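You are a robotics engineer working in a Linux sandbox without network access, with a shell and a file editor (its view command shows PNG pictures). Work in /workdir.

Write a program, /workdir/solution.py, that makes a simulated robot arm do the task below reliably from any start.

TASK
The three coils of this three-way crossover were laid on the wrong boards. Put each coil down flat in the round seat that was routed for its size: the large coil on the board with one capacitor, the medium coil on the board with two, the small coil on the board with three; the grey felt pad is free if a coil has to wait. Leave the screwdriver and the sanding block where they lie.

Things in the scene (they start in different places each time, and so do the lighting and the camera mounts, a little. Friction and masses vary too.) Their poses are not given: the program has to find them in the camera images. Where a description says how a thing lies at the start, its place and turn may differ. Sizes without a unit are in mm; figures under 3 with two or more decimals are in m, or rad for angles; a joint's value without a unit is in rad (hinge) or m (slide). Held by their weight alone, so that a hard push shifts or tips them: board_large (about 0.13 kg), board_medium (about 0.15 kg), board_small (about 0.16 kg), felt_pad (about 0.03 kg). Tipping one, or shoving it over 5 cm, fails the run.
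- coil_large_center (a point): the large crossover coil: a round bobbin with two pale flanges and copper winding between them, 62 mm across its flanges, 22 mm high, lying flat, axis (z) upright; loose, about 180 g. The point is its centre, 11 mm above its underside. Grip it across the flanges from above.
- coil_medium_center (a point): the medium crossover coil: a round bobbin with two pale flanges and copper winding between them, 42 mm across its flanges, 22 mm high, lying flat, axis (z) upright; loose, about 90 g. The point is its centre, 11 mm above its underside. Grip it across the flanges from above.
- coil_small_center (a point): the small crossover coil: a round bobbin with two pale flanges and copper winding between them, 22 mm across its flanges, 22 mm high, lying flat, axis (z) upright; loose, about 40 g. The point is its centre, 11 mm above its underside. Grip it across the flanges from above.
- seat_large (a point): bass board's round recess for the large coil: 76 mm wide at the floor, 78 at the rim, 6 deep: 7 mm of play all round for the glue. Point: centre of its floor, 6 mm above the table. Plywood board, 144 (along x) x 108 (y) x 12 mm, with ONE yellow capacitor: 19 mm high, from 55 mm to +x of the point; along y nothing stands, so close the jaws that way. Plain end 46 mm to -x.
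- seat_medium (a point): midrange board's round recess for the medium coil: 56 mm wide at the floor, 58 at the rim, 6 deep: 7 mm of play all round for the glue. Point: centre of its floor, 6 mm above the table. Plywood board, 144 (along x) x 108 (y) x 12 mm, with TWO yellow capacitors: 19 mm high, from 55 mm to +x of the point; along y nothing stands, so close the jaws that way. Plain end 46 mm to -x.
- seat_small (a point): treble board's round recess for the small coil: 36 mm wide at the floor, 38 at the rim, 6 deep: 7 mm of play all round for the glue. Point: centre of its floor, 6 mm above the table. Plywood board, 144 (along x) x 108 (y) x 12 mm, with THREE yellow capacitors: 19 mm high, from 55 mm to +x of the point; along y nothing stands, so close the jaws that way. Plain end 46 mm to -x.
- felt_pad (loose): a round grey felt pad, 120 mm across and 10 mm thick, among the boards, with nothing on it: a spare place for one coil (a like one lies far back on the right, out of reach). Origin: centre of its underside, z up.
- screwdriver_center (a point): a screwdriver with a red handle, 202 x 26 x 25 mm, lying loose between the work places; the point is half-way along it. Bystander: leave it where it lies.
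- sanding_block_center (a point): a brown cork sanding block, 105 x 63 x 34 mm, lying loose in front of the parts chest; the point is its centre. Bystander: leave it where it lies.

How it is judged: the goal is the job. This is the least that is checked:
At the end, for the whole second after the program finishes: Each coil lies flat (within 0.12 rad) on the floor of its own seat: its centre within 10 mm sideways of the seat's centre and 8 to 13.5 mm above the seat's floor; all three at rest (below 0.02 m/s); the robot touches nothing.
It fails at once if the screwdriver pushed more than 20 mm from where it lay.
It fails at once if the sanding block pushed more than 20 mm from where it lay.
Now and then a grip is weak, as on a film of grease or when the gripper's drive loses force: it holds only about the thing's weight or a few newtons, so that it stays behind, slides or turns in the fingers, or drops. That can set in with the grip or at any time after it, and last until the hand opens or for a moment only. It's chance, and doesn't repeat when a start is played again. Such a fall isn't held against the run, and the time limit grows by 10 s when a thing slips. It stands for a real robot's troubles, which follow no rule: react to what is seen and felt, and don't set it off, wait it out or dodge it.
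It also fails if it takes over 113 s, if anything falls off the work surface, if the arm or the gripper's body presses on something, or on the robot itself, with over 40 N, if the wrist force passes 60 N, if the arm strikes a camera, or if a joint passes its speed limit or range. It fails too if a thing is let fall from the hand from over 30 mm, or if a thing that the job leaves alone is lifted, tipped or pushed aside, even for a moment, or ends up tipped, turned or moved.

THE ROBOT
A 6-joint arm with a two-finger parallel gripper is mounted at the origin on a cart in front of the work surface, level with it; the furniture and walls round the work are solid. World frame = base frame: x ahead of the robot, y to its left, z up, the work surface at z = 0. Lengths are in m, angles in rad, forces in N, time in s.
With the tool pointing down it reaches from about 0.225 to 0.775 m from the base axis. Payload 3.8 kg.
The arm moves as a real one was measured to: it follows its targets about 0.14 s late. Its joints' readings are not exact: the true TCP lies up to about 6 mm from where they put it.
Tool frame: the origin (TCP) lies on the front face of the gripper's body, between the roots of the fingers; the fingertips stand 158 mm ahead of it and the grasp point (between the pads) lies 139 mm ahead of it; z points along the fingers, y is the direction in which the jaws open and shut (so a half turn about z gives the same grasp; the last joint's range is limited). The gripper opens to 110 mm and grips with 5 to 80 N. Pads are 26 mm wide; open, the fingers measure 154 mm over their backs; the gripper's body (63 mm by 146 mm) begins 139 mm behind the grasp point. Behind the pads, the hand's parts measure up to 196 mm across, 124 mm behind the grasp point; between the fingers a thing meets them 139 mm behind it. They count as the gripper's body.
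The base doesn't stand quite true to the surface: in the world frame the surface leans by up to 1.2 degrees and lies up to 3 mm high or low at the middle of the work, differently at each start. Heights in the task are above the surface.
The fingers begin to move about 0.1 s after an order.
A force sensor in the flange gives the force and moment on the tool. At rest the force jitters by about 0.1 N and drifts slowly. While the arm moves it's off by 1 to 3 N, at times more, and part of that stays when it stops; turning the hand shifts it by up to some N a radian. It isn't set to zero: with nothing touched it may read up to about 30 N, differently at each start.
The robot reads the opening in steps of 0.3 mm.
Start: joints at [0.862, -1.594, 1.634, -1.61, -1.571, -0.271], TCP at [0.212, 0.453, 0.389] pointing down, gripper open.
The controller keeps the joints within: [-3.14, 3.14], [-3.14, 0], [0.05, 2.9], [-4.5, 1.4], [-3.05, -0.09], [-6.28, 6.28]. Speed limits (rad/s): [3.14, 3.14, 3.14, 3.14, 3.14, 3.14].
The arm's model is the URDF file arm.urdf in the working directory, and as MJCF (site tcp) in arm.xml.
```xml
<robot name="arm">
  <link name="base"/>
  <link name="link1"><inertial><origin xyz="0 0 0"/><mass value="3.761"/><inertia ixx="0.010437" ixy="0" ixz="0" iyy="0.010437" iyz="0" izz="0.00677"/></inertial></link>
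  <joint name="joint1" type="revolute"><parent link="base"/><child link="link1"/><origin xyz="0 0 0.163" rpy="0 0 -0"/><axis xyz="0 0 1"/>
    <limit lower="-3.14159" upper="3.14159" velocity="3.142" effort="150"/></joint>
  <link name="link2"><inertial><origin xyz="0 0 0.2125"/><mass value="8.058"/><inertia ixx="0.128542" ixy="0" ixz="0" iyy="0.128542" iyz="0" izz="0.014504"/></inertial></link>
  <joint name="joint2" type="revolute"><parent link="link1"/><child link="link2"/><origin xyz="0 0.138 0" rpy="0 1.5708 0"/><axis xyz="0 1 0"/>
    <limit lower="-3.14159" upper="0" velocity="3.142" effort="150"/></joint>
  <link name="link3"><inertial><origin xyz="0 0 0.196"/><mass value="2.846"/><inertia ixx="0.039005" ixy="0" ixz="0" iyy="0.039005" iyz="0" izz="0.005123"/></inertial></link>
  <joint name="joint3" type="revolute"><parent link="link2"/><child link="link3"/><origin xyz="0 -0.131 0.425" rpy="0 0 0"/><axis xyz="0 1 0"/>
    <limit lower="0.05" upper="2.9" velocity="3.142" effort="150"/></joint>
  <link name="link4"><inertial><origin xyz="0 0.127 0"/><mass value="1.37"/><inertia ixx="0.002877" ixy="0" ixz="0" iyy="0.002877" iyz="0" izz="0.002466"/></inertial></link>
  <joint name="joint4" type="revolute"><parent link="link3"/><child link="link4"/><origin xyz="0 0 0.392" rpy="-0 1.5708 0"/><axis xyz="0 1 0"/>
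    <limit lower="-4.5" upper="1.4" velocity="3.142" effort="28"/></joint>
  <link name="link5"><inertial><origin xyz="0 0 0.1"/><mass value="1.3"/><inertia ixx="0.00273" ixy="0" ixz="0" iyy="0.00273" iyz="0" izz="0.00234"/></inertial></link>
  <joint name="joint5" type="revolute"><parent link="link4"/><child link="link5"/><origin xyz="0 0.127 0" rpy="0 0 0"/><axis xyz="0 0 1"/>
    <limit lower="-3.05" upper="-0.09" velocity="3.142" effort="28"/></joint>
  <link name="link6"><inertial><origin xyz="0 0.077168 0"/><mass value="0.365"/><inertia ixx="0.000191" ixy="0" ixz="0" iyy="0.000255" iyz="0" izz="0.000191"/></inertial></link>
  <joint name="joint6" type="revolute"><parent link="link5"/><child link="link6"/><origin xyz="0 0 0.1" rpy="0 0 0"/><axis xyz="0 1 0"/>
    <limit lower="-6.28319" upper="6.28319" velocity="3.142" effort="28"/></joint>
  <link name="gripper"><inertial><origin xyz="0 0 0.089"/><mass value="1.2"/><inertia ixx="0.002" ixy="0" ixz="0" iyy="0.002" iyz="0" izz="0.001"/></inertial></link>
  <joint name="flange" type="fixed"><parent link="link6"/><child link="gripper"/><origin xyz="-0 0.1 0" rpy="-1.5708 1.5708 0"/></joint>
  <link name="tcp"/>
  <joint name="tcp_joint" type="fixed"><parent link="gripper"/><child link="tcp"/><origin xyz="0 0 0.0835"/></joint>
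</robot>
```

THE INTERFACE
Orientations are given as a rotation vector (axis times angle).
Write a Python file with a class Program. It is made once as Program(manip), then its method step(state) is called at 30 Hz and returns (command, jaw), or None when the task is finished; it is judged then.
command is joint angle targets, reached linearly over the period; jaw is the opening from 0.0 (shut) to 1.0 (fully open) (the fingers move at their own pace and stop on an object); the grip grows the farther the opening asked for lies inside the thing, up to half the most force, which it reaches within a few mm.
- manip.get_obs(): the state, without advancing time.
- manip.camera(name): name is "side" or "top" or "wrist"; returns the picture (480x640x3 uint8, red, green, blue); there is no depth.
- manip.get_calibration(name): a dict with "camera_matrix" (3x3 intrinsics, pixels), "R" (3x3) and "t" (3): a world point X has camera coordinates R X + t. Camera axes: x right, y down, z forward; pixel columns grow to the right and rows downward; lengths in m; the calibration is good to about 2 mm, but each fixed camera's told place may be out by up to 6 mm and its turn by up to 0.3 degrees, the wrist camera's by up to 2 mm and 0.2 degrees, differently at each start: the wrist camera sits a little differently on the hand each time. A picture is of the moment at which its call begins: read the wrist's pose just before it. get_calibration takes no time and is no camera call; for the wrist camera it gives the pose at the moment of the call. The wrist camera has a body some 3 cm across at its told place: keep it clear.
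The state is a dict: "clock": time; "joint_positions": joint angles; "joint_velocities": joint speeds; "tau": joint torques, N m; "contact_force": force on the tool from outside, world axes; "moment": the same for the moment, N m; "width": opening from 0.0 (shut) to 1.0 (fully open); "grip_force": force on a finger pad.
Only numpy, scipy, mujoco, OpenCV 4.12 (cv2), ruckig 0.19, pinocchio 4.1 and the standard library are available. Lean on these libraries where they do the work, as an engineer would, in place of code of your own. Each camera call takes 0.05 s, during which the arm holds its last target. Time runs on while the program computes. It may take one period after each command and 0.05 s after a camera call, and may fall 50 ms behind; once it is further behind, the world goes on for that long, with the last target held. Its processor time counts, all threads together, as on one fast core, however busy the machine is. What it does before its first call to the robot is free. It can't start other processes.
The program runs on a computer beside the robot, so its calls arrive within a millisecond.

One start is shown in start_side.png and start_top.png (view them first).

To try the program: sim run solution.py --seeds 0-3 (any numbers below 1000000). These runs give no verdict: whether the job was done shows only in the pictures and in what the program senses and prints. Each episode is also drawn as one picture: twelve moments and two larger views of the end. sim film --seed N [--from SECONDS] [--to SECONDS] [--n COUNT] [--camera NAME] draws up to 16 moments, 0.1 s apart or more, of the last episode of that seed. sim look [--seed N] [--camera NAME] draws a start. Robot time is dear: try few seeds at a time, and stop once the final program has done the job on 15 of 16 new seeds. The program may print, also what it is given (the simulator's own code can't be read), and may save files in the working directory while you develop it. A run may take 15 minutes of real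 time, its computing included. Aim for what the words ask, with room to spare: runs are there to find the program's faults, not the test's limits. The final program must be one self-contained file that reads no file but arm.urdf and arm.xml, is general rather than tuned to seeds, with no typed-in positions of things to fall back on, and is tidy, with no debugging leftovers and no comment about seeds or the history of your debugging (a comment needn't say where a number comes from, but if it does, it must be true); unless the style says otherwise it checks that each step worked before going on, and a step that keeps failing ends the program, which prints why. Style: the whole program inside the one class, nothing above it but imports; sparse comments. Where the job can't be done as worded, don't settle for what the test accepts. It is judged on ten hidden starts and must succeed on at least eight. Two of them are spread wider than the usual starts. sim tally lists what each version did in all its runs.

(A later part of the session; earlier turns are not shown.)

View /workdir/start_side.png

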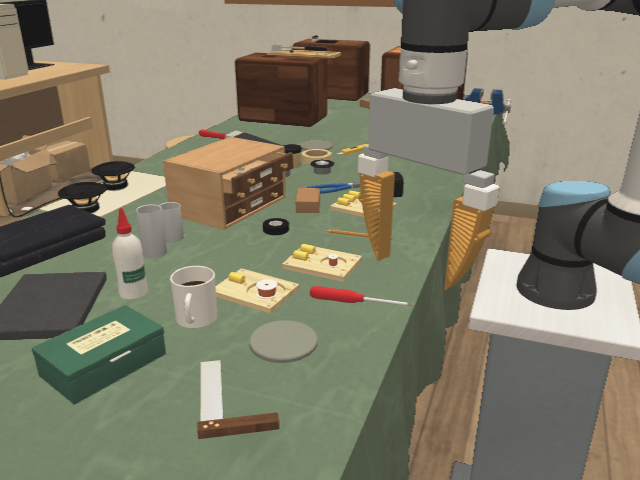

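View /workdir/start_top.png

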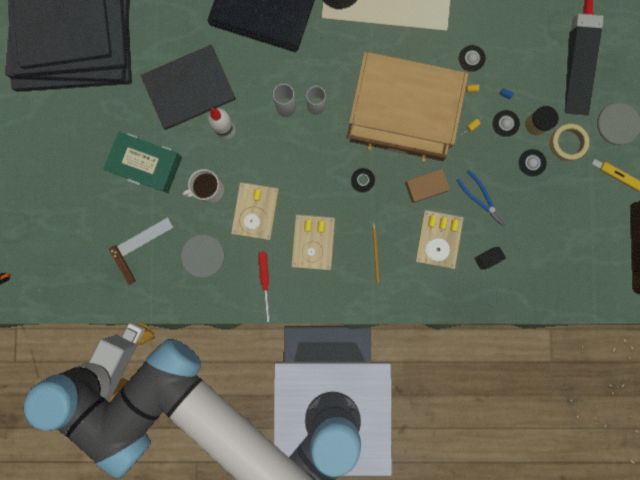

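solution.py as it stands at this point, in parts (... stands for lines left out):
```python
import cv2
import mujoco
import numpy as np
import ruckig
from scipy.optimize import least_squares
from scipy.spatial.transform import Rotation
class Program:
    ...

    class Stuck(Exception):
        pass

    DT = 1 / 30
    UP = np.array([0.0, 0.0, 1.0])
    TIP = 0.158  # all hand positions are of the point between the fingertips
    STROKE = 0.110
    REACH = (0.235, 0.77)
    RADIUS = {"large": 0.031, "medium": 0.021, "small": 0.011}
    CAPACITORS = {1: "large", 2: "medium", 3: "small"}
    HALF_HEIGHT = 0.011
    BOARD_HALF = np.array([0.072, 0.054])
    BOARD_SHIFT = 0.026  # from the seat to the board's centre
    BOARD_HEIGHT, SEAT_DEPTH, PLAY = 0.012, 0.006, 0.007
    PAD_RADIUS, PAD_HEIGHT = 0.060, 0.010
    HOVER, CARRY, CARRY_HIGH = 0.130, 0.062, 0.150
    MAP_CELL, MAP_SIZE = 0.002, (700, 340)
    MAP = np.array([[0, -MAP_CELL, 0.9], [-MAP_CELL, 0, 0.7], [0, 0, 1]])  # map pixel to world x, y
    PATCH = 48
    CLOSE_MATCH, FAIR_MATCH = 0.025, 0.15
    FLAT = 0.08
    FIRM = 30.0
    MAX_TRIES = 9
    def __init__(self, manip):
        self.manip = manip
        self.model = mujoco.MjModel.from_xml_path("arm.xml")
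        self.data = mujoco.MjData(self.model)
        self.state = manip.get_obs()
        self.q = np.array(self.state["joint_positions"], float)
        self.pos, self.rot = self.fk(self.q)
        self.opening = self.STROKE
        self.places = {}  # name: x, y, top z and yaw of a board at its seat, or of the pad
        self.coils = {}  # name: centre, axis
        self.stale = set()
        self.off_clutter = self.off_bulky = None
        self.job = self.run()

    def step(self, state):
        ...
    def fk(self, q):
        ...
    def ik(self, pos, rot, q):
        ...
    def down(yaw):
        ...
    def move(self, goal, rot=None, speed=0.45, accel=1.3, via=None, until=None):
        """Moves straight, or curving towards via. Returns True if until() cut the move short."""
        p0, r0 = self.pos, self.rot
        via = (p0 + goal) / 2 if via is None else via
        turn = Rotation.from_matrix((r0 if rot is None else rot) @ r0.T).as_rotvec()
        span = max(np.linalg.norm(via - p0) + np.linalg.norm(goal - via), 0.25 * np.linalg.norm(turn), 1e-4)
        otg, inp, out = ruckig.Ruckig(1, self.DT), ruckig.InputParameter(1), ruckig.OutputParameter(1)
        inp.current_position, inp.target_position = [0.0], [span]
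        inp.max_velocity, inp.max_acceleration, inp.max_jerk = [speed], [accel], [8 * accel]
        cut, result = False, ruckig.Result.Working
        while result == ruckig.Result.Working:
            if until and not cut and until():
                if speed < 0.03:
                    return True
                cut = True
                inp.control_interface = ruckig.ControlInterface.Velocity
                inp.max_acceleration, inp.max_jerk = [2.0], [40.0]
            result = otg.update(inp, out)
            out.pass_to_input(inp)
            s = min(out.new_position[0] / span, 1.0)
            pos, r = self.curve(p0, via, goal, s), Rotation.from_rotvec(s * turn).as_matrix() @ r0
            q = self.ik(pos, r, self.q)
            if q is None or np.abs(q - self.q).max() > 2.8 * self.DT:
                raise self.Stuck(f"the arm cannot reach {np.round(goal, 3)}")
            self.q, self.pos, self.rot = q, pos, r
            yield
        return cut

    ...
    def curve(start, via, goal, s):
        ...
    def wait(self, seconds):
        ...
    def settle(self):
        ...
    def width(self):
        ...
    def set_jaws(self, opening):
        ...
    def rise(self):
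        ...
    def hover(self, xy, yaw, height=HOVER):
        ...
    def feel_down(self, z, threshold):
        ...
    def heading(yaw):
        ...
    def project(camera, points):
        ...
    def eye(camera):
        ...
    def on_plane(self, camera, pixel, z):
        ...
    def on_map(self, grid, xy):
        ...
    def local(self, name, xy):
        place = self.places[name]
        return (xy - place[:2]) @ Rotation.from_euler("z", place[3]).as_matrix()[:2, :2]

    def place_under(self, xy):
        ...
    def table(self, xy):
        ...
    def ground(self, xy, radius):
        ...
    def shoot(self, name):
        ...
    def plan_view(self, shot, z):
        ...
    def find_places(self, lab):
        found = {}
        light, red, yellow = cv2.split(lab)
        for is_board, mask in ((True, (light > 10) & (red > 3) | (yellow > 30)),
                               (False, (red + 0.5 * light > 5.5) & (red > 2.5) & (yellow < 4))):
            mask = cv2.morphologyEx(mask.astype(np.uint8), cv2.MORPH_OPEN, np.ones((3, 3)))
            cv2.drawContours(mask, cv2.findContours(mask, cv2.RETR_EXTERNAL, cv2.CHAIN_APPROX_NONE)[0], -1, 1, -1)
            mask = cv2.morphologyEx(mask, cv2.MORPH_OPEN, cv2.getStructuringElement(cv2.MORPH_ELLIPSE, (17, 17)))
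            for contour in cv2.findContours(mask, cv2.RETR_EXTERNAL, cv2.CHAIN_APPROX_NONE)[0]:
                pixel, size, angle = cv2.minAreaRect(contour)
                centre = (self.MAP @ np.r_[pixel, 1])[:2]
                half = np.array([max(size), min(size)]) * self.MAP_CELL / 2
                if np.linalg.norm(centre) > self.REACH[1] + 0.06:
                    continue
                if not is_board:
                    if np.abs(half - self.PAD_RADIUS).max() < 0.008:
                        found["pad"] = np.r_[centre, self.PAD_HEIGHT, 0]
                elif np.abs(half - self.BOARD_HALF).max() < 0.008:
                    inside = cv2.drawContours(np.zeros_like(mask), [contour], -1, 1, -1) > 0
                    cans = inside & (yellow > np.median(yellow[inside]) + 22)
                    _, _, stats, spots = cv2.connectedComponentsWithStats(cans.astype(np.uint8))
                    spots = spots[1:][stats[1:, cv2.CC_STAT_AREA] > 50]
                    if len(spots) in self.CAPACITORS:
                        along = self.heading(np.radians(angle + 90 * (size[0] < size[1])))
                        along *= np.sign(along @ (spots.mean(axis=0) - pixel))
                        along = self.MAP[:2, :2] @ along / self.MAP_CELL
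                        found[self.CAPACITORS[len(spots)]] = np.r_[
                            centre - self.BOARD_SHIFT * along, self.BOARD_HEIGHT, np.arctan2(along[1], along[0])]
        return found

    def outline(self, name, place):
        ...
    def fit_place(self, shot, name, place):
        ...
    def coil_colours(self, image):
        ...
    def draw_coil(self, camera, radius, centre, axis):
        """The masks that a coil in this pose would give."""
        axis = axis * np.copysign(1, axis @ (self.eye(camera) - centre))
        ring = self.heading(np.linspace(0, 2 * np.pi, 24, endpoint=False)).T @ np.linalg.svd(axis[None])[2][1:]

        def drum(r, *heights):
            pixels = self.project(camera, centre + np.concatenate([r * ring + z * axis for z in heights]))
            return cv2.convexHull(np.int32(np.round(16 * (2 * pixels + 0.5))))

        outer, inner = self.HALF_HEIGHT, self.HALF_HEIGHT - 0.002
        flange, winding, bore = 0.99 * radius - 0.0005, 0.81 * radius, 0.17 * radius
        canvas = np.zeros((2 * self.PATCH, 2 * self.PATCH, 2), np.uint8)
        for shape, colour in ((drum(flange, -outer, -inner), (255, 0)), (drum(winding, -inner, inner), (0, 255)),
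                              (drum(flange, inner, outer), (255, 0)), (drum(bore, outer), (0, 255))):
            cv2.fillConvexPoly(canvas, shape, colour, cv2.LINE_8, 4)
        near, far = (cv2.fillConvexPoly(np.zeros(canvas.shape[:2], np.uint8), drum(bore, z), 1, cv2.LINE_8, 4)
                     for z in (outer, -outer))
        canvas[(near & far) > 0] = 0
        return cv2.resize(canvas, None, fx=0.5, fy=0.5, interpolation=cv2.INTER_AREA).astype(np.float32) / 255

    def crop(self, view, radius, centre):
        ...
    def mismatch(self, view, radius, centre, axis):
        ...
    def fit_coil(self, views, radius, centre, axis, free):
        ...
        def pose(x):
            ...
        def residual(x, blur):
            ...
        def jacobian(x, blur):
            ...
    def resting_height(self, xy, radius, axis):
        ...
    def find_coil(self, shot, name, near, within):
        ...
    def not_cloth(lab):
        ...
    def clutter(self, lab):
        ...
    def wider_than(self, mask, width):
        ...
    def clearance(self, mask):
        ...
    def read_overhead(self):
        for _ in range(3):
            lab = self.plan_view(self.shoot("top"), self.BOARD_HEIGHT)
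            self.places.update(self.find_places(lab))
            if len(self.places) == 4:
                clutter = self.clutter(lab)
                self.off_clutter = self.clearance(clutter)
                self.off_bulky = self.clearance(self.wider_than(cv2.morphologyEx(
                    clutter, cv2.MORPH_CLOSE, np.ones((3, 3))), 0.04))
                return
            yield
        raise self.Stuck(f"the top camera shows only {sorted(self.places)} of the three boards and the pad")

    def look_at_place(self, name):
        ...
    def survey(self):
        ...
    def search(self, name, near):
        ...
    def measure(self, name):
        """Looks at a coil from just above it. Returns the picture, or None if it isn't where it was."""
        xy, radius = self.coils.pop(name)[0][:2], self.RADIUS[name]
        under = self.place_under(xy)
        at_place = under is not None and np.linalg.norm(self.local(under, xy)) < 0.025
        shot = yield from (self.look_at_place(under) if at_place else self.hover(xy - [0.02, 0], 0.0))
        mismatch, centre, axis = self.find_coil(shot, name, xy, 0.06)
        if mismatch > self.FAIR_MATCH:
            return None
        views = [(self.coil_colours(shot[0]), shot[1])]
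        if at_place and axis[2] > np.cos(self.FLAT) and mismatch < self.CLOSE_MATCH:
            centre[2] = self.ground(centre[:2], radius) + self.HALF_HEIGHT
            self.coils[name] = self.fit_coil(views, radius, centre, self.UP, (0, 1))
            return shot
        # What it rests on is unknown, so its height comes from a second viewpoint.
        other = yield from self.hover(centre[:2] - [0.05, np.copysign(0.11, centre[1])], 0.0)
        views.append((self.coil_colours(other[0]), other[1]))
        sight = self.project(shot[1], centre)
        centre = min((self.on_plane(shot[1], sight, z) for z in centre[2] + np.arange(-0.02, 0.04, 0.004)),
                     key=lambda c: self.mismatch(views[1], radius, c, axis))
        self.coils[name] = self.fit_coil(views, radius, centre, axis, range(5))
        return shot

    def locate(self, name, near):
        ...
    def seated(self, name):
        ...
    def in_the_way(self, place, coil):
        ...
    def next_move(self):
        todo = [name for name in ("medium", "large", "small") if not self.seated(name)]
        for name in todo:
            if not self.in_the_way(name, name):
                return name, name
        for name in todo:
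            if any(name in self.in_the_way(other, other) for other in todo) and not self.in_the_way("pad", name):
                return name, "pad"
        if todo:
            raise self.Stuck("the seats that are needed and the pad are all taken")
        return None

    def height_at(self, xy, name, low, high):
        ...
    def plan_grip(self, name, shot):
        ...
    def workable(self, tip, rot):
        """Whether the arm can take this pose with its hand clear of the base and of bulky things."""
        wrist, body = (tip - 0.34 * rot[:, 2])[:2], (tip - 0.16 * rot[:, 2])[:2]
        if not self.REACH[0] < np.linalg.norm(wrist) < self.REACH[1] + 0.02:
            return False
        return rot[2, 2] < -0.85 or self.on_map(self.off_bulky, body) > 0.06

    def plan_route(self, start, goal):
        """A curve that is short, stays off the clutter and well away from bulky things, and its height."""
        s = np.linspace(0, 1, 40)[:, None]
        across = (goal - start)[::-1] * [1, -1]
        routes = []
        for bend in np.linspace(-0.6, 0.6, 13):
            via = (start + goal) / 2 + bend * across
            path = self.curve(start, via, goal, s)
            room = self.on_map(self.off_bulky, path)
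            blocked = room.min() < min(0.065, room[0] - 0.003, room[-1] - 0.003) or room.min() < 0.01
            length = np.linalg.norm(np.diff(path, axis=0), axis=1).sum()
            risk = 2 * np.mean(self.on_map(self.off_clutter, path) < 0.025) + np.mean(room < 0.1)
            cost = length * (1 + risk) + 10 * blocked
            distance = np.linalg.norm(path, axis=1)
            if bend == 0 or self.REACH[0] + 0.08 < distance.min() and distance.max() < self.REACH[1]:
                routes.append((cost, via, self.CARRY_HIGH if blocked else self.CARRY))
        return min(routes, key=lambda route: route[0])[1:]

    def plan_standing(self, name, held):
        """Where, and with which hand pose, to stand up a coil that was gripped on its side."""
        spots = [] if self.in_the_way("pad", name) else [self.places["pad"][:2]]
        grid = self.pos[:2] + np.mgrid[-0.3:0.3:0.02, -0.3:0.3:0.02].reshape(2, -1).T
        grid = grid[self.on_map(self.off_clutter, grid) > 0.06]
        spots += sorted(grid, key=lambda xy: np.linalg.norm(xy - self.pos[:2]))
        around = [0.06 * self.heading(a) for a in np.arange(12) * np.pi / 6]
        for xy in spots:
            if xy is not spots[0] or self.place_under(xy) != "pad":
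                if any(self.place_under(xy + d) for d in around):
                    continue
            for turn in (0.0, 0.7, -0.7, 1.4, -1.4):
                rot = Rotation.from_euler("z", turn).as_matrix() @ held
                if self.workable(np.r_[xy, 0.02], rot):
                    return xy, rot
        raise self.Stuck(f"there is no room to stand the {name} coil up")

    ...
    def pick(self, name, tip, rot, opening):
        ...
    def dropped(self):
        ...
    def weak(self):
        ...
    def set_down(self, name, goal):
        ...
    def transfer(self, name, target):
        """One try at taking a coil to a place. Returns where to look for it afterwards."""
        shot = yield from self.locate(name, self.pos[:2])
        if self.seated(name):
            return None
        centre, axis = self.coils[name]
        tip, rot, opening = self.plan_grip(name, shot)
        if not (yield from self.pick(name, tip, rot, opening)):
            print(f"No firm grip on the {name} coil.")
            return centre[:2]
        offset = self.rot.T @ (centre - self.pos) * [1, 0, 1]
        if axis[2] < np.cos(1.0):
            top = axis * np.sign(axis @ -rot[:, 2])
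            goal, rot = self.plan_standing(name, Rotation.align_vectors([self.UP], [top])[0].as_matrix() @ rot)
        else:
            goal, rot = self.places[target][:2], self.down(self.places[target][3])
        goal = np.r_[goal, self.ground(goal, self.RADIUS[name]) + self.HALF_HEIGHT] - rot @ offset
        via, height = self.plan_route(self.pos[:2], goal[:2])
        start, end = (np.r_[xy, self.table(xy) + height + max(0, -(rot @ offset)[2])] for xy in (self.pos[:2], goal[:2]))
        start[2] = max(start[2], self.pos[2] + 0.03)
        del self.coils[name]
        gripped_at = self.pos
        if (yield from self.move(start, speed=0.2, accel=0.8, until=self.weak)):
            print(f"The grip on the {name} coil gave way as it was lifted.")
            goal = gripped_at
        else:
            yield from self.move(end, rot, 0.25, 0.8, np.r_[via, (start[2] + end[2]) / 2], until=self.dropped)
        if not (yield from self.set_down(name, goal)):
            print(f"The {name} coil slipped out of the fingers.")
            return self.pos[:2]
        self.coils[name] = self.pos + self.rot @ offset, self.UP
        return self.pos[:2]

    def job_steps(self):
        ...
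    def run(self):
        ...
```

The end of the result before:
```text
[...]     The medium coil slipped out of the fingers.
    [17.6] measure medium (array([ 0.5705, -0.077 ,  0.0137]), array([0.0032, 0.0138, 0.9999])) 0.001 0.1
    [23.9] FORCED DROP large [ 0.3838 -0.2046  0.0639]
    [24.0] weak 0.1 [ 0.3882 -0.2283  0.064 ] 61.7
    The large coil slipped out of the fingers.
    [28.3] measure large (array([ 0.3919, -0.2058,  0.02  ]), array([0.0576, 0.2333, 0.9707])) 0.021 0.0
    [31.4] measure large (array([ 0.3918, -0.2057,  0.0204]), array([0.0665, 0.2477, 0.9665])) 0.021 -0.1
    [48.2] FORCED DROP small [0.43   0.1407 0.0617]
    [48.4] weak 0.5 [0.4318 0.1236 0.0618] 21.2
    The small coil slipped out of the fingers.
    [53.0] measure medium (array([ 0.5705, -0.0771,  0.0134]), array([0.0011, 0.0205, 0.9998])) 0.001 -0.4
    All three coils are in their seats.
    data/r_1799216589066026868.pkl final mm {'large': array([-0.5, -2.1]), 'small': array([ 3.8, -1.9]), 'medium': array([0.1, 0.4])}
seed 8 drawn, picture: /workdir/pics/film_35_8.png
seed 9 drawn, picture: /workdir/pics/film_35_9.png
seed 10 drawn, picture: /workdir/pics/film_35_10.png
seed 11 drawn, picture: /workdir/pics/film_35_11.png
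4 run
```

```bash
cd /workdir; sim film --seed 10 --from 26 --to 39.2 --n 12 --camera wrist; sim film --seed 8 --from 72 --to 86 --n 16 --camera wrist; sim film --seed 10 --from 31 --to 39.2 --n 8 --camera side
```

```text
picture: /workdir/pics/part_1_10.png
picture: /workdir/pics/part_2_8.png
picture: /workdir/pics/part_3_10.png
```

View /workdir/pics/part_1_10.png

View /workdir/pics/part_2_8.png

View /workdir/pics/part_3_10.png

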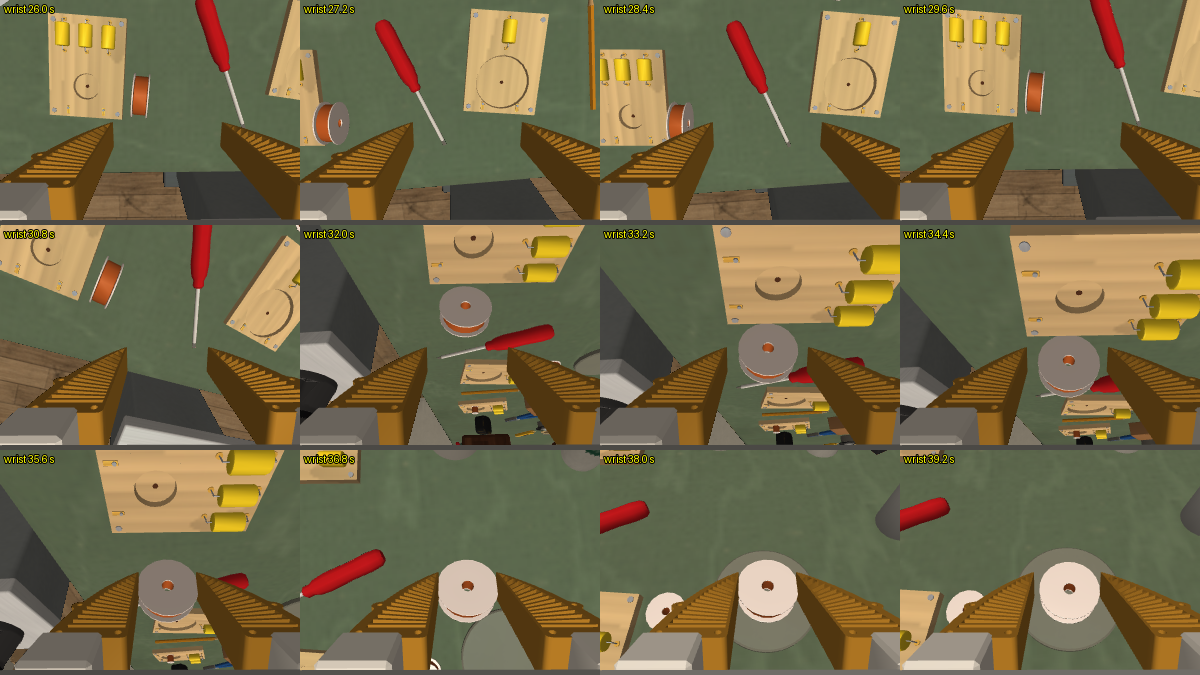

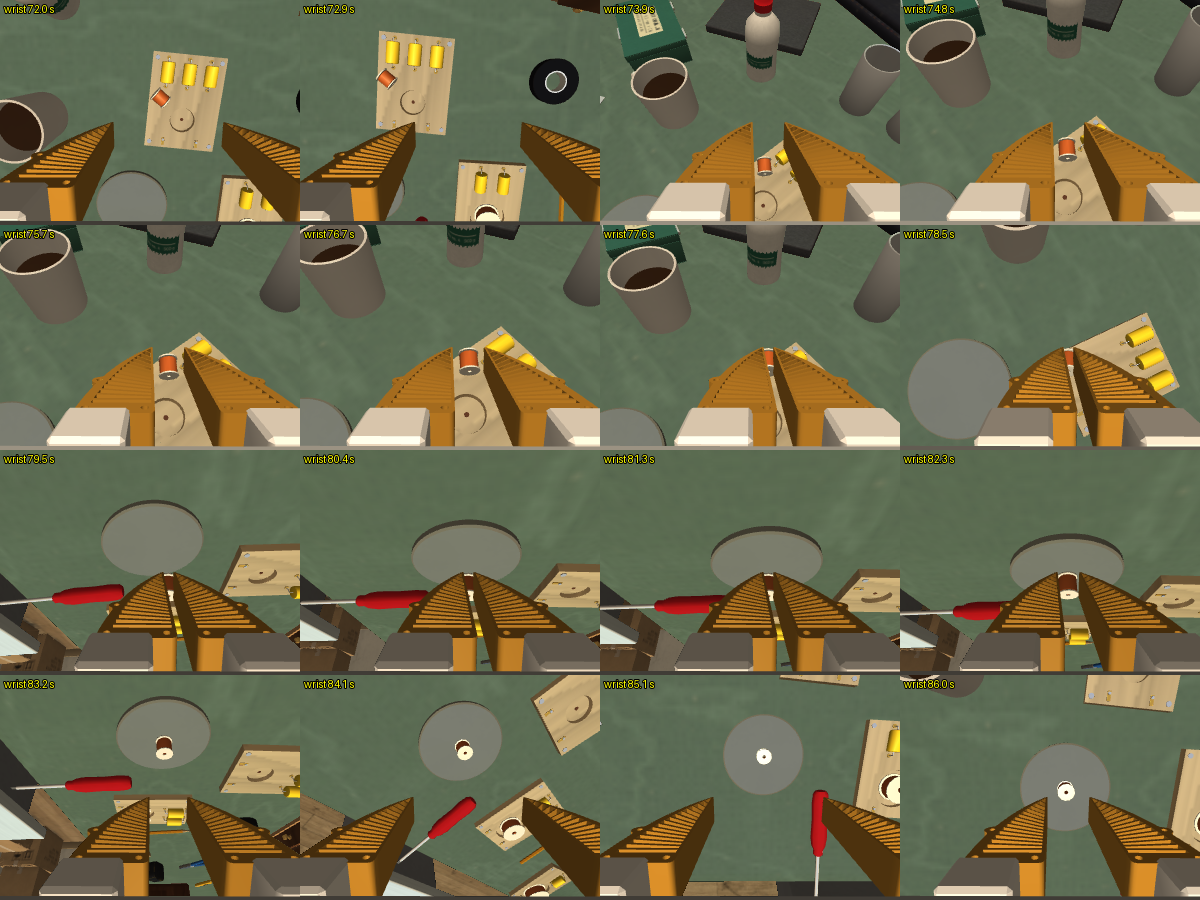

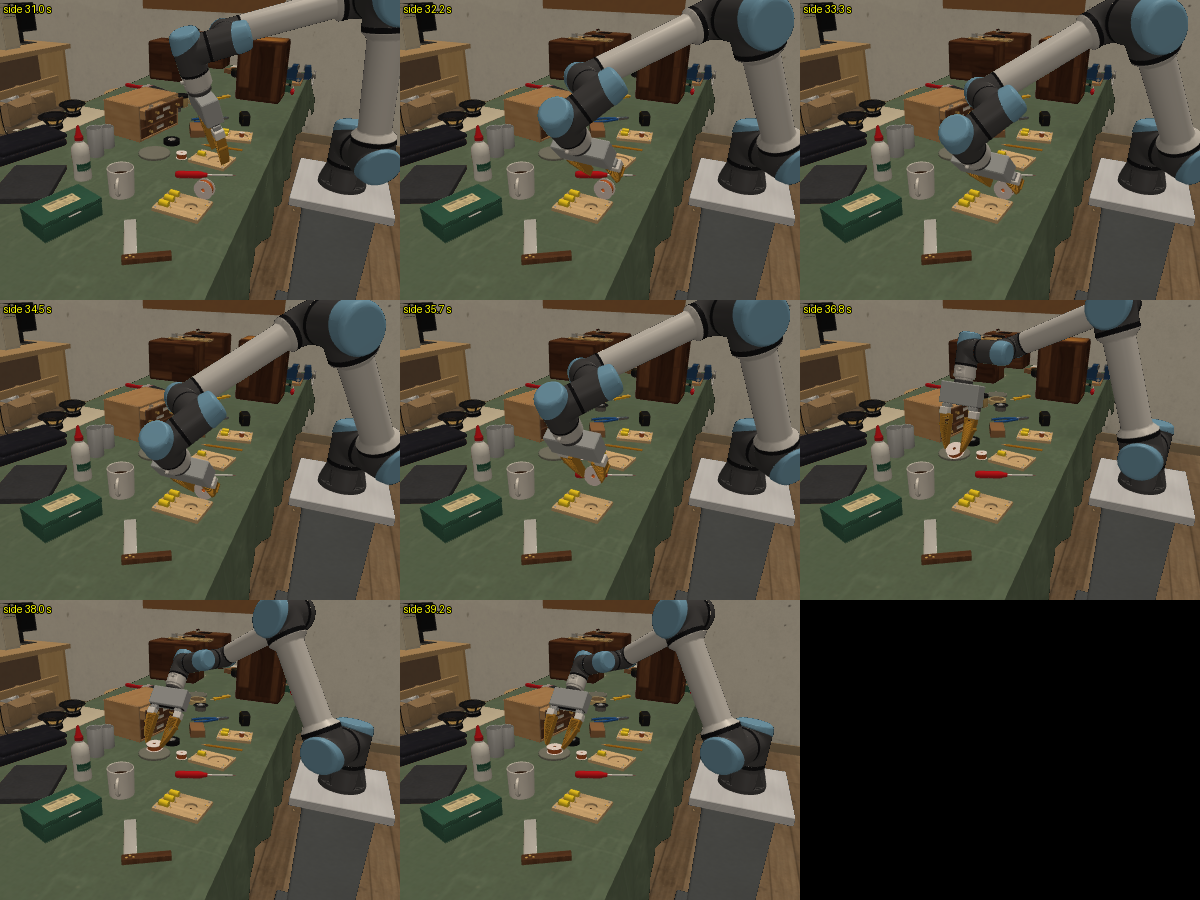

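```bash
cd /workdir; sim film --seed 10 --from 37.7 --to 39.2 --n 16 --camera wrist; ls -lt data | head -8; cat > t6.py <<'E'
from solution import *
import pickle,glob
np.set_printoptions(precision=4,suppress=True,linewidth=170)
p=Program.__new__(Program)
for f in sorted(glob.glob('data/r_*'))[-4:]:
    d=pickle.load(open(f,'rb')); p.places=d['shots'][-1][3]; print(f,d['log'][-1][0],p.places,[p.table(v[:2]).round(4) for v in p.places.values()])
d=pickle.load(open('data/r_1799216591672940363.pkl','rb')); L=np.array(d['log']); print(L[(L[:,0]>79)&(L[:,0]<83)][::3])
E
python t6.py
```

```text
picture: /workdir/pics/part_4_10.png
total 282532
-rw-r--r-- 1 agent agent 29805629 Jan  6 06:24 r_1799216591672940363.pkl
-rw-r--r-- 1 agent agent 26995354 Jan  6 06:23 r_1799216590632777259.pkl
-rw-r--r-- 1 agent agent 22331852 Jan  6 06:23 r_1799216589066026868.pkl
-rw-r--r-- 1 agent agent  9286484 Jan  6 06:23 r_1799216589782890911.pkl
-rw-r--r-- 1 agent agent 12142191 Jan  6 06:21 r_1799216463913478632.pkl
-rw-r--r-- 1 agent agent 12137571 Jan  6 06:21 r_1799216465661837203.pkl
-rw-r--r-- 1 agent agent 17721702 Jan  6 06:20 r_1799216420553309329.pkl
data/r_1799216589066026868.pkl 63.95 {'medium': array([ 0.3325,  0.332 ,  0.0096, -0.1557]), 'large': array([ 0.4018, -0.2835,  0.0145, -0.1651]), 'small': array([0.4327, 0.1115, 0.0121, 0.0148]), 'pad': array([0.6249, 0.0751, 0.0117, 0.    ])} [np.float64(-0.0023), np.float64(0.0025), np.float64(0.0), np.float64(0.0017)]
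data/r_1799216589782890911.pkl 21.225 {'small': array([ 0.4077,  0.3461,  0.0205, -0.0624]), 'medium': array([ 0.4105, -0.2572,  0.0159,  0.1606]), 'large': array([ 0.4286,  0.0137,  0.0175, -0.1453]), 'pad': array([0.6746, 0.0392, 0.013 , 0.    ])} [np.float64(0.0084), np.float64(0.0038), np.float64(0.0056), np.float64(0.003)]
data/r_1799216590632777259.pkl 80.2417 {'large': array([0.4425, 0.2749, 0.0156, 0.1344]), 'medium': array([0.4452, 0.0174, 0.017 , 0.1882]), 'small': array([ 0.6338,  0.21  ,  0.0141, -0.1831]), 'pad': array([ 0.3622, -0.3237,  0.0186,  0.    ])} [np.float64(0.0034), np.float64(0.0053), np.float64(0.0021), np.float64(0.0085)]
data/r_1799216591672940363.pkl 94.2333 {'large': array([ 0.3263, -0.2689,  0.018 ,  0.1333]), 'medium': array([ 0.4306,  0.0045,  0.017 , -0.0593]), 'small': array([ 0.629 ,  0.1232,  0.0161, -0.1   ]), 'pad': array([0.4815, 0.2053, 0.015 , 0.    ])} [np.float64(0.0059), np.float64(0.0052), np.float64(0.0041), np.float64(0.0048)]
[[79.0167  0.5327  0.1948  0.0679  0.004   0.0103 39.9997  0.933   0.22   11.8718]
 [79.1167  0.522   0.198   0.0679  0.004   0.0103 39.9997  0.7298  0.1595 11.8213]
 [79.2167  0.5112  0.2012  0.068   0.004   0.0103 39.9996  0.4956  0.7368 11.0849]
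 [79.3167  0.5004  0.2043  0.068   0.004   0.0103 39.9996  1.7866  0.7276 13.6598]
 [79.4167  0.491   0.2071  0.068   0.004   0.0103 39.9996  1.7022  1.3634 11.9484]
 [79.5167  0.4848  0.209   0.0681  0.004   0.0103 39.9998  1.6163  3.3295 12.5236]
 [79.6167  0.4821  0.2098  0.0681  0.004   0.0103 40.      1.6783  3.3739 12.0424]
 [79.7167  0.4817  0.2099  0.0681  0.004   0.0103 39.9999  0.9651  2.8879 12.2372]
 [79.8167  0.4817  0.2099  0.067   0.004   0.0103 40.      1.6081  1.4994 12.3146]
 [79.9167  0.4817  0.2099  0.0603  0.004   0.0103 40.0002  1.5075  2.0412 13.1657]
 [80.0167  0.4817  0.2099  0.0501  0.004   0.0103 39.9999  1.8024  2.3474 13.3649]
 [80.1167  0.4817  0.2099  0.0427  0.004   0.0103 39.9999  1.9426  2.6376 12.5825]
 [80.2167  0.4817  0.2099  0.0412  0.004   0.0103 39.9999  1.1872  2.4579 11.9883]
 [80.3167  0.4817  0.2099  0.0412  0.004   0.0103 40.0001  1.5902  2.254  12.5661]
 [80.4167  0.4817  0.2099  0.0412  0.004   0.0103 39.9998  1.4586  2.1928 12.7151]
 [80.5167  0.4817  0.2099  0.0412  0.004   0.0103 39.9999  1.2694  2.4578 13.1798]
 [80.6167  0.4817  0.2099  0.041   0.004   0.0103 39.9997  1.2236  2.6839 12.9561]
 [80.7167  0.4817  0.2099  0.0397  0.004   0.0103 39.9999  1.2304  2.3657 13.0087]
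 [80.8167  0.4817  0.2099  0.0384  0.004   0.0103 39.9999  1.7386  2.403  13.0062]
 [80.9167  0.4817  0.2099  0.0371  0.004   0.0103 39.9998  1.5841  2.3259 13.1261]
 [81.0167  0.4817  0.2099  0.0358  0.004   0.0103 39.9999  1.8647  2.0791 13.0061]
 [81.1167  0.4817  0.2099  0.0345  0.004   0.0103 40.      1.3516  2.4433 12.3652]
 [81.2167  0.4817  0.2099  0.0332  0.004   0.0103 39.9998  1.8514  2.1545 12.9036]
 [81.3167  0.4817  0.2099  0.0319  0.004   0.0103 40.      1.9083  1.9895 12.7116]
 [81.4167  0.4817  0.2099  0.0306  0.004   0.0103 39.9999  1.7048  2.7113 12.8827]
 [81.5167  0.4817  0.2099  0.0293  0.004   0.0103 40.      1.7288  2.2344 12.6659]
 [81.6167  0.4817  0.2099  0.028   0.004   0.0103 39.9999  1.2359  1.8614 12.7441]
 [81.7167  0.4817  0.2099  0.0267  0.004   0.0103 39.9999  1.7955  1.874  12.675 ]
 [81.8167  0.4817  0.2099  0.0254  0.004   0.0103 39.9999  1.6912  1.9466 12.6229]
 [81.9167  0.4817  0.2099  0.0243  0.004   0.0103 39.9998  0.7454  1.989  12.7302]
 [82.0167  0.4817  0.2099  0.0242  0.004   0.0103 40.0001  1.1328  2.0703 13.0629]
 [82.1167  0.4817  0.2099  0.0252  0.004   0.0103 39.9997  1.1821  2.0127 12.7161]
 [82.2167  0.4817  0.2099  0.0252  0.038   0.0103 39.9999  1.7613  2.1261 13.0665]
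 [82.3167  0.4817  0.2099  0.0252  0.038   0.0244  0.      1.4596  2.0881 13.4624]
 [82.4167  0.4817  0.2099  0.0252  0.038   0.0363  0.      1.6616  1.8731 13.1233]
 [82.5167  0.4817  0.2099  0.0252  0.038   0.0379  0.      1.7181  1.9931 13.2392]
 [82.6167  0.4817  0.2099  0.0252  0.038   0.0379  0.      1.7257  1.7111 13.3006]
 [82.7167  0.4817  0.2099  0.0293  0.038   0.0379  0.      1.6111  2.0462 13.2388]
 [82.8167  0.4817  0.2099  0.045   0.038   0.0379  0.      1.3447  2.5977 11.2047]
 [82.9167  0.4817  0.2099  0.0717  0.038   0.0379  0.      1.3729  2.4625 11.6806]]
```

View /workdir/pics/part_4_10.png

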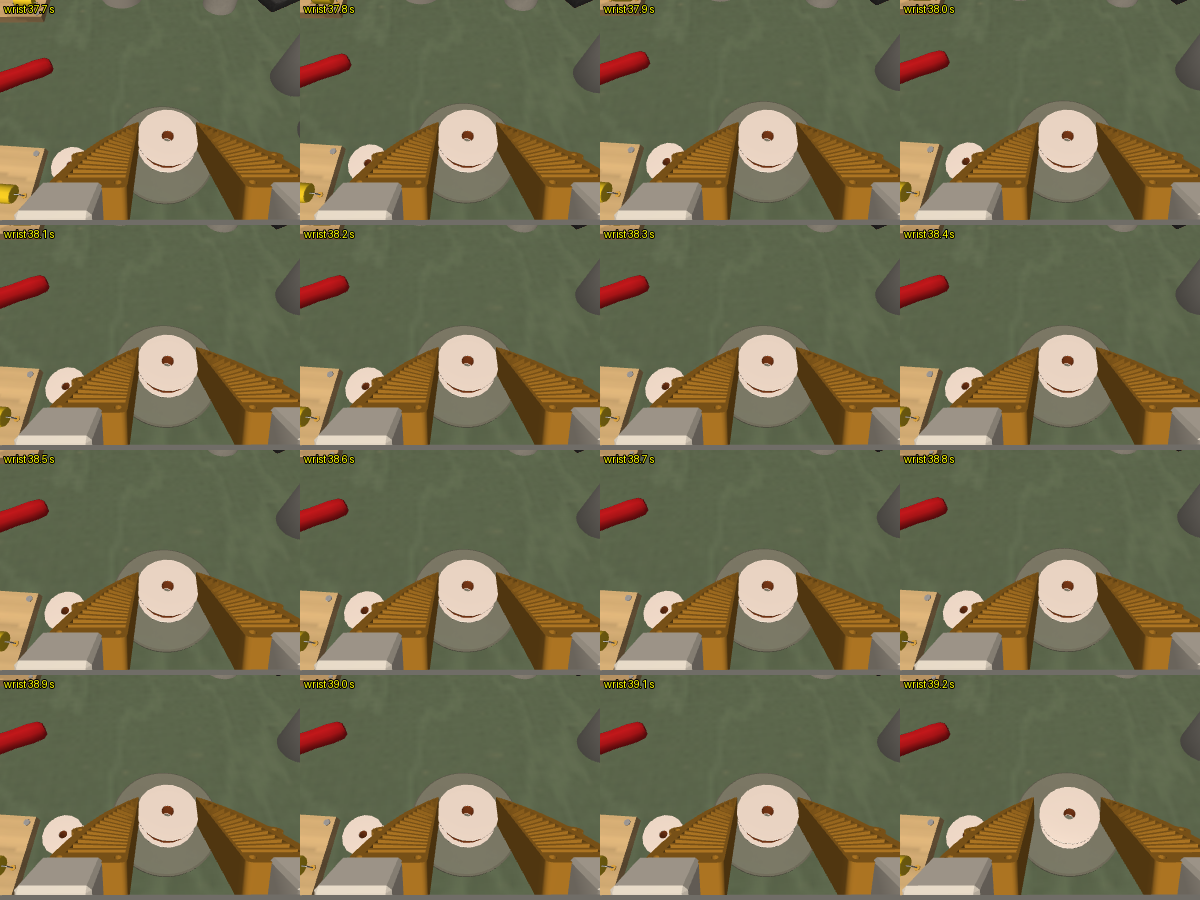

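```bash
cd /workdir; python - <<'E'
s=open('solution.py').read()
def rep(a,b):
    global s
    assert s.count(a)==1,a
    s=s.replace(a,b)
rep('''            if q is None or np.abs(q - self.q).max() > 2.8 * self.DT:
                raise self.Stuck(f"the arm cannot reach {np.round(goal, 3)}")
            self.q, self.pos, self.rot = q, pos, r
            yield
''','''            if q is None or np.abs(q - self.q).max() > 0.4:
                raise self.Stuck(f"the arm cannot reach {np.round(goal, 3)}")
            self.pos, self.rot = pos, r
            periods = 1 + int(np.abs(q - self.q).max() / (self.JOINT_SPEED * self.DT))
            for self.q in np.linspace(self.q, q, periods + 1)[1:]:
                yield
''')
rep("0.25 * np.linalg.norm(turn)","0.3 * np.linalg.norm(turn)")
rep("    STROKE = 0.110\n","    STROKE = 0.110\n    JOINT_SPEED = 2.5\n")
rep('''        wrist, body = (tip - 0.34 * rot[:, 2])[:2], (tip - 0.16 * rot[:, 2])[:2]
        if not self.REACH[0] < np.linalg.norm(wrist) < self.REACH[1] + 0.02:
            return False
        return rot[2, 2] < -0.85 or self.on_map(self.off_bulky, body) > 0.06
''','''        if not self.REACH[0] < np.linalg.norm((tip - 0.34 * rot[:, 2])[:2]) < self.REACH[1] + 0.005:
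            return False
        body = np.array([tip + rot @ [x, y, -back] for back in (0.12, 0.17, 0.22) for x in (-0.04, 0.04)
                         for y in np.linspace(-0.1, 0.1, 7)])
        return rot[2, 2] < -0.9 or self.on_map(self.off_bulky, body[:, :2]).min() > 0.02
''')
rep('''                clutter = self.clutter(lab)
                self.off_clutter = self.clearance(clutter)
                self.off_bulky = self.clearance(self.wider_than(cv2.morphologyEx(
                    clutter, cv2.MORPH_CLOSE, np.ones((3, 3))), 0.04))
''','''                clutter = self.clutter(lab)
                solid = cv2.morphologyEx(clutter, cv2.MORPH_CLOSE, np.ones((3, 3)))
                # What reaches the near side of the map lies beyond the table's edge.
                labels = cv2.connectedComponents(self.wider_than(solid, 0.02))[1]
                beyond = (np.isin(labels, labels[-1]) & (labels > 0)).astype(np.uint8)
                self.off_clutter, self.off_edge = self.clearance(clutter), self.clearance(beyond)
                self.off_bulky = self.clearance(self.wider_than(solid & (1 - beyond), 0.04))
''')
rep("self.off_clutter = self.off_bulky = None","self.off_clutter = self.off_bulky = self.off_edge = None  # distance maps")
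rep("+ np.mean(room < 0.1)","+ 2 * np.mean(self.on_map(self.off_edge, path) < 0.1)")
rep('''        for shape, colour in ((drum(flange, -outer, -inner), (255, 0)), (drum(winding, -inner, inner), (0, 255)),
                              (drum(flange, inner, outer), (255, 0)), (drum(bore, outer), (0, 255))):
''','''        face = (255 * float(np.clip((axis[2] - 0.2) / 0.35, 0, 1)), 0)  # a steep face is too dark to count as pale
        for shape, colour in ((drum(flange, -outer, -inner), (255, 0)), (drum(flange, -inner), face),
                              (drum(winding, -inner, inner), (0, 255)), (drum(flange, inner, outer), (255, 0)),
                              (drum(flange, outer), face), (drum(bore, outer), (0, 255))):
''')
rep('''        self.coils[name] = self.fit_coil(views, radius, centre, axis, range(5))
''','''        centre, axis = self.fit_coil(views, radius, centre, axis, range(5))
        rest = self.resting_height(centre[:2], radius, axis)
        if not np.sin(2 * self.FLAT) < axis[2] < np.cos(self.FLAT) and abs(centre[2] - rest) < 0.007:
            centre = self.on_plane(shot[1], self.project(shot[1], centre), rest)
        self.coils[name] = centre, axis
''')
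rep('''todo = [name for name in ("medium", "large", "small") if not self.seated(name)]''','''todo = [name for name in ("medium", "large", "small") if name in self.stale or not self.seated(name)]''')
rep('''                if not is_board:
                    if np.abs(half - self.PAD_RADIUS).max() < 0.008:
''','''                inside = cv2.drawContours(np.zeros_like(mask), [contour], -1, 1, -1) > 0
                if not is_board:
                    if np.abs(half - self.PAD_RADIUS).max() < 0.008 and np.median(light[inside]) > 0:
''')
rep('''                    inside = cv2.drawContours(np.zeros_like(mask), [contour], -1, 1, -1) > 0
                    cans''','''                    cans''')
rep("        self.stale = set()\n","        self.stale = set()  # places that a falling coil may have disturbed\n")
a=s.index('        spots = [] if self.in_the_way("pad"'); b=s.index("            for turn in (0.0, 0.7")
s=s[:a]+'''        grid = self.pos[:2] + np.mgrid[-0.3:0.3:0.03, -0.3:0.3:0.03].reshape(2, -1).T
        around = 0.06 * self.heading(np.arange(12) * np.pi / 6).T
        bare = [xy for xy in grid[self.on_map(self.off_clutter, grid) > 0.07]
                if not any(self.place_under(point) for point in xy + around)]
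        for xy in [self.places["pad"][:2]] + sorted(bare, key=lambda xy: np.linalg.norm(xy - self.pos[:2])):
            if any(np.linalg.norm(xy - c[:2]) < 0.1 for other, (c, _) in self.coils.items() if other != name):
                continue
'''+s[b:]
# standing is planned before the grip so that the arm never waits with a coil in hand
rep('''        if not (yield from self.pick(name, tip, rot, opening)):
            print(f"No firm grip on the {name} coil.")
            return centre[:2]
        offset = self.rot.T @ (centre - self.pos) * [1, 0, 1]
        if axis[2] < np.cos(1.0):
            top = axis * np.sign(axis @ -rot[:, 2])
            goal, rot = self.plan_standing(name, Rotation.align_vectors([self.UP], [top])[0].as_matrix() @ rot)
        else:
            goal, rot = self.places[target][:2], self.down(self.places[target][3])
''','''        if axis[2] < np.cos(1.0):
            top = axis * np.sign(axis @ -grip[:, 2])
            goal, rot = self.plan_standing(name, Rotation.align_vectors([self.UP], [top])[0].as_matrix() @ grip)
        else:
            goal, rot = self.places[target][:2], self.down(self.places[target][3])
        if not (yield from self.pick(name, tip, grip, opening)):
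            print(f"No firm grip on the {name} coil.")
            return centre[:2]
        offset = grip.T @ (centre - self.pos) * [1, 0, 1]
''')
rep("tip, rot, opening = self.plan_grip","tip, grip, opening = self.plan_grip")
rep("        rot = Rotation.from_euler(\"z\", place[3])" if False else "        return (xy - place[:2]) @ Rotation.from_euler(\"z\", place[3]).as_matrix()[:2, :2]",
"        cos, sin = self.heading(place[3])\n        return (xy - place[:2]) @ [[cos, -sin], [sin, cos]]")
open('solution.py','w').write(s)
E
rm -f pics/look_*; for s in $(seq 100 179); do sim look --seed $s --camera top >/dev/null; done
cat > t7.py <<'E'
from solution import *
import pickle,glob,time
np.set_printoptions(precision=3,suppress=True,linewidth=170)
p=Program.__new__(Program)
c=pickle.load(open(sorted(glob.glob('data/p0*'))[6],'rb'))['top'][1]; P=c['camera_matrix']@np.c_[c['R'],c['t']]
A=[]
for f in sorted(glob.glob('pics/look_*')):
    img=cv2.imread(f)[...,::-1].copy(); pl=p.find_places(p.plan_view((img,P),.012))
    if len(pl)<4: print(f,pl)
    A+=list(pl.values())
A=np.array(A); print(len(A),A.min(0),A.max(0),np.linalg.norm(A[:,:2],axis=1).max())
# false positives of the coil finder over whole wrist pictures
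for f in ['data/r_1799216591672940363.pkl','data/r_1799216590632777259.pkl']:
    d=pickle.load(open(f,'rb'))
    for t,n,shot,pl in d['shots'][1:]:
        p.places=pl; t0=time.time(); R=[(c,p.find_coil(shot,c,np.array([.5,0]),1)) for c in p.RADIUS]
        print(round(t,1),round(time.time()-t0,1),[(c,round(float(r[0]),3),r[1][:2],round(float(r[2][2]),2)) for c,r in R if r[0]<.3])
E
python t7.py
```

```text
320 [ 0.298 -0.358  0.01  -0.245] [0.701 0.336 0.012 0.219] 0.7110202526609378
1.6 0.6 [('small', 0.235, array([0.25 , 0.449]), 0.72)]
2.8 0.7 [('large', 0.005, array([0.63 , 0.125]), 1.0), ('small', 0.115, array([ 0.428, -0.   ]), 1.0)]
4.3 0.7 [('small', 0.012, array([0.428, 0.002]), 1.0)]
6.1 0.9 [('medium', 0.008, array([ 0.324, -0.272]), 1.0), ('small', 0.249, array([ 0.112, -0.049]), 0.68)]
6.7 0.3 [('medium', 0.003, array([ 0.325, -0.271]), 1.0), ('small', 0.252, array([ 0.115, -0.053]), 0.71)]
12.7 0.7 [('medium', 0.003, array([ 0.325, -0.27 ]), 1.0), ('small', 0.251, array([ 0.115, -0.053]), 0.71)]
13.0 0.7 [('medium', 0.003, array([ 0.325, -0.27 ]), 1.0), ('small', 0.252, array([ 0.114, -0.053]), 0.71)]
20.1 0.9 [('medium', 0.213, array([ 0.427, -0.099]), 1.0), ('small', 0.008, array([0.43 , 0.004]), 1.0)]
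21.7 0.4 [('large', 0.295, array([0.139, 0.001]), 0.73), ('medium', 0.005, array([ 0.426, -0.099]), 1.0), ('small', 0.023, array([0.43 , 0.003]), 1.0)]
22.9 0.5 [('medium', 0.002, array([ 0.423, -0.099]), 1.0), ('small', 0.006, array([0.428, 0.003]), 1.0)]
24.0 0.3 [('medium', 0.003, array([ 0.425, -0.099]), 1.0), ('small', 0.005, array([0.429, 0.004]), 1.0)]
25.4 0.7 [('large', 0.002, array([0.63 , 0.125]), 1.0), ('small', 0.244, array([0.472, 0.385]), 0.71)]
32.4 0.4 [('large', 0.001, array([ 0.593, -0.078]), 1.0), ('medium', 0.005, array([ 0.424, -0.1  ]), 1.0), ('small', 0.245, array([0.355, 0.082]), 0.71)]
33.4 0.1 [('large', 0.001, array([ 0.594, -0.077]), 1.0), ('medium', 0.006, array([ 0.425, -0.1  ]), 1.0), ('small', 0.015, array([0.429, 0.002]), 1.0)]
34.4 0.7 [('large', 0.002, array([ 0.595, -0.077]), 1.0), ('medium', 0.133, array([ 0.425, -0.098]), 1.0), ('small', 0.013, array([0.43 , 0.003]), 1.0)]
35.4 0.1 [('large', 0.001, array([ 0.594, -0.077]), 1.0), ('medium', 0.006, array([ 0.425, -0.1  ]), 1.0), ('small', 0.016, array([0.429, 0.002]), 1.0)]
36.4 0.6 [('large', 0.002, array([ 0.595, -0.077]), 1.0), ('medium', 0.13, array([ 0.425, -0.098]), 1.0), ('small', 0.012, array([0.43 , 0.003]), 1.0)]
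46.3 0.4 [('large', 0.003, array([ 0.325, -0.268]), 1.0), ('medium', 0.005, array([ 0.42, -0.1 ]), 1.0), ('small', 0.25, array([ 0.114, -0.053]), 0.71)]
47.7 0.7 [('medium', 0.002, array([ 0.425, -0.099]), 1.0), ('small', 0.007, array([0.429, 0.003]), 1.0)]
54.9 0.8 [('small', 0.031, array([0.665, 0.157]), 0.02)]
55.9 0.6 [('small', 0.025, array([0.666, 0.158]), 0.05)]
57.0 1.0 [('medium', 0.293, array([0.661, 0.149]), 0.22), ('small', 0.02, array([0.664, 0.156]), 0.06)]
58.3 0.8 [('medium', 0.001, array([ 0.424, -0.099]), 1.0), ('small', 0.241, array([0.227, 0.144]), 0.71)]
59.4 0.5 [('medium', 0.003, array([ 0.425, -0.099]), 1.0), ('small', 0.247, array([0.197, 0.254]), 0.71)]
69.6 0.9 [('medium', 0.002, array([0.432, 0.005]), 1.0), ('small', 0.244, array([0.263, 0.258]), 0.71)]
70.9 1.1 [('medium', 0.268, array([0.435, 0.005]), 1.0), ('small', 0.032, array([0.665, 0.156]), 0.13)]
71.7 0.5 [('small', 0.026, array([0.666, 0.158]), 0.06)]
72.7 1.0 [('medium', 0.295, array([0.662, 0.149]), 0.21), ('small', 0.02, array([0.664, 0.156]), 0.06)]
85.0 0.5 [('small', 0.003, array([0.482, 0.205]), 1.0)]
85.3 0.4 [('small', 0.003, array([0.482, 0.205]), 1.0)]
94.2 0.9 [('medium', 0.274, array([0.435, 0.005]), 1.0), ('small', 0.009, array([0.629, 0.124]), 1.0)]
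1.5 0.5 [('medium', 0.005, array([0.446, 0.28 ]), 1.0), ('small', 0.291, array([0.23 , 0.498]), 0.75)]
2.9 0.6 [('large', 0.004, array([0.632, 0.213]), 1.0)]
4.5 0.6 [('small', 0.009, array([0.444, 0.017]), 1.0)]
6.5 0.3 [('small', 0.292, array([ 0.144, -0.076]), 0.74)]
8.5 0.5 [('medium', 0.003, array([0.447, 0.28 ]), 1.0), ('small', 0.286, array([0.23, 0.49]), 0.65)]
16.3 0.4 [('medium', 0.005, array([ 0.371, -0.258]), 0.91)]
17.2 0.6 [('medium', 0.002, array([ 0.371, -0.258]), 0.92), ('small', 0.277, array([ 0.177, -0.02 ]), 0.74)]
18.3 0.3 [('medium', 0.001, array([ 0.372, -0.257]), 0.93), ('small', 0.013, array([0.441, 0.017]), 1.0)]
20.1 0.6 [('large', 0.003, array([0.632, 0.213]), 1.0), ('small', 0.289, array([0.497, 0.482]), 0.75)]
26.9 0.7 [('large', 0.002, array([0.485, 0.204]), 0.97), ('medium', 0.291, array([0.525, 0.467]), 0.75), ('small', 0.28, array([0.265, 0.516]), 0.75)]
27.9 0.5 [('large', 0.024, array([0.484, 0.202]), 1.0), ('small', 0.051, array([0.447, 0.019]), 1.0)]
29.0 0.3 [('large', 0.017, array([0.483, 0.204]), 1.0), ('small', 0.014, array([0.446, 0.018]), 1.0)]
30.1 0.7 [('large', 0.002, array([0.485, 0.204]), 0.97), ('small', 0.286, array([0.231, 0.49 ]), 0.65)]
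31.0 0.5 [('large', 0.023, array([0.484, 0.202]), 1.0), ('small', 0.034, array([0.447, 0.018]), 1.0)]
32.1 0.3 [('large', 0.017, array([0.483, 0.204]), 1.0), ('small', 0.015, array([0.446, 0.018]), 1.0)]
42.4 0.5 [('large', 0.003, array([0.443, 0.275]), 1.0), ('small', 0.289, array([0.229, 0.489]), 0.65)]
43.8 0.6 [('small', 0.008, array([0.445, 0.018]), 1.0)]
50.2 0.6 [('small', 0.017, array([0.428, 0.103]), 1.0)]
51.4 0.5 [('large', 0.007, array([0.441, 0.273]), 1.0), ('small', 0.007, array([0.426, 0.104]), 1.0)]
52.5 0.6 [('small', 0.007, array([0.425, 0.103]), 1.0)]
53.4 0.6 [('small', 0.007, array([0.425, 0.103]), 1.0)]
54.7 0.6 [('medium', 0.002, array([ 0.371, -0.257]), 0.92), ('small', 0.289, array([ 0.178, -0.019]), 0.75)]
55.8 0.5 [('medium', 0.001, array([ 0.372, -0.257]), 0.92), ('small', 0.295, array([0.147, 0.091]), 0.74)]
66.6 0.3 [('medium', 0.002, array([0.449, 0.017]), 1.0), ('small', 0.006, array([0.425, 0.103]), 1.0)]
68.0 0.9 [('small', 0.12, array([0.429, 0.103]), 1.0)]
69.3 0.1 [('large', 0.007, array([0.441, 0.273]), 1.0), ('medium', 0.003, array([0.45 , 0.018]), 1.0), ('small', 0.007, array([0.426, 0.104]), 1.0)]
70.3 0.3 [('medium', 0.002, array([0.448, 0.017]), 1.0), ('small', 0.007, array([0.425, 0.103]), 1.0)]
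80.2 0.6 [('small', 0.008, array([0.635, 0.21 ]), 1.0)]
```

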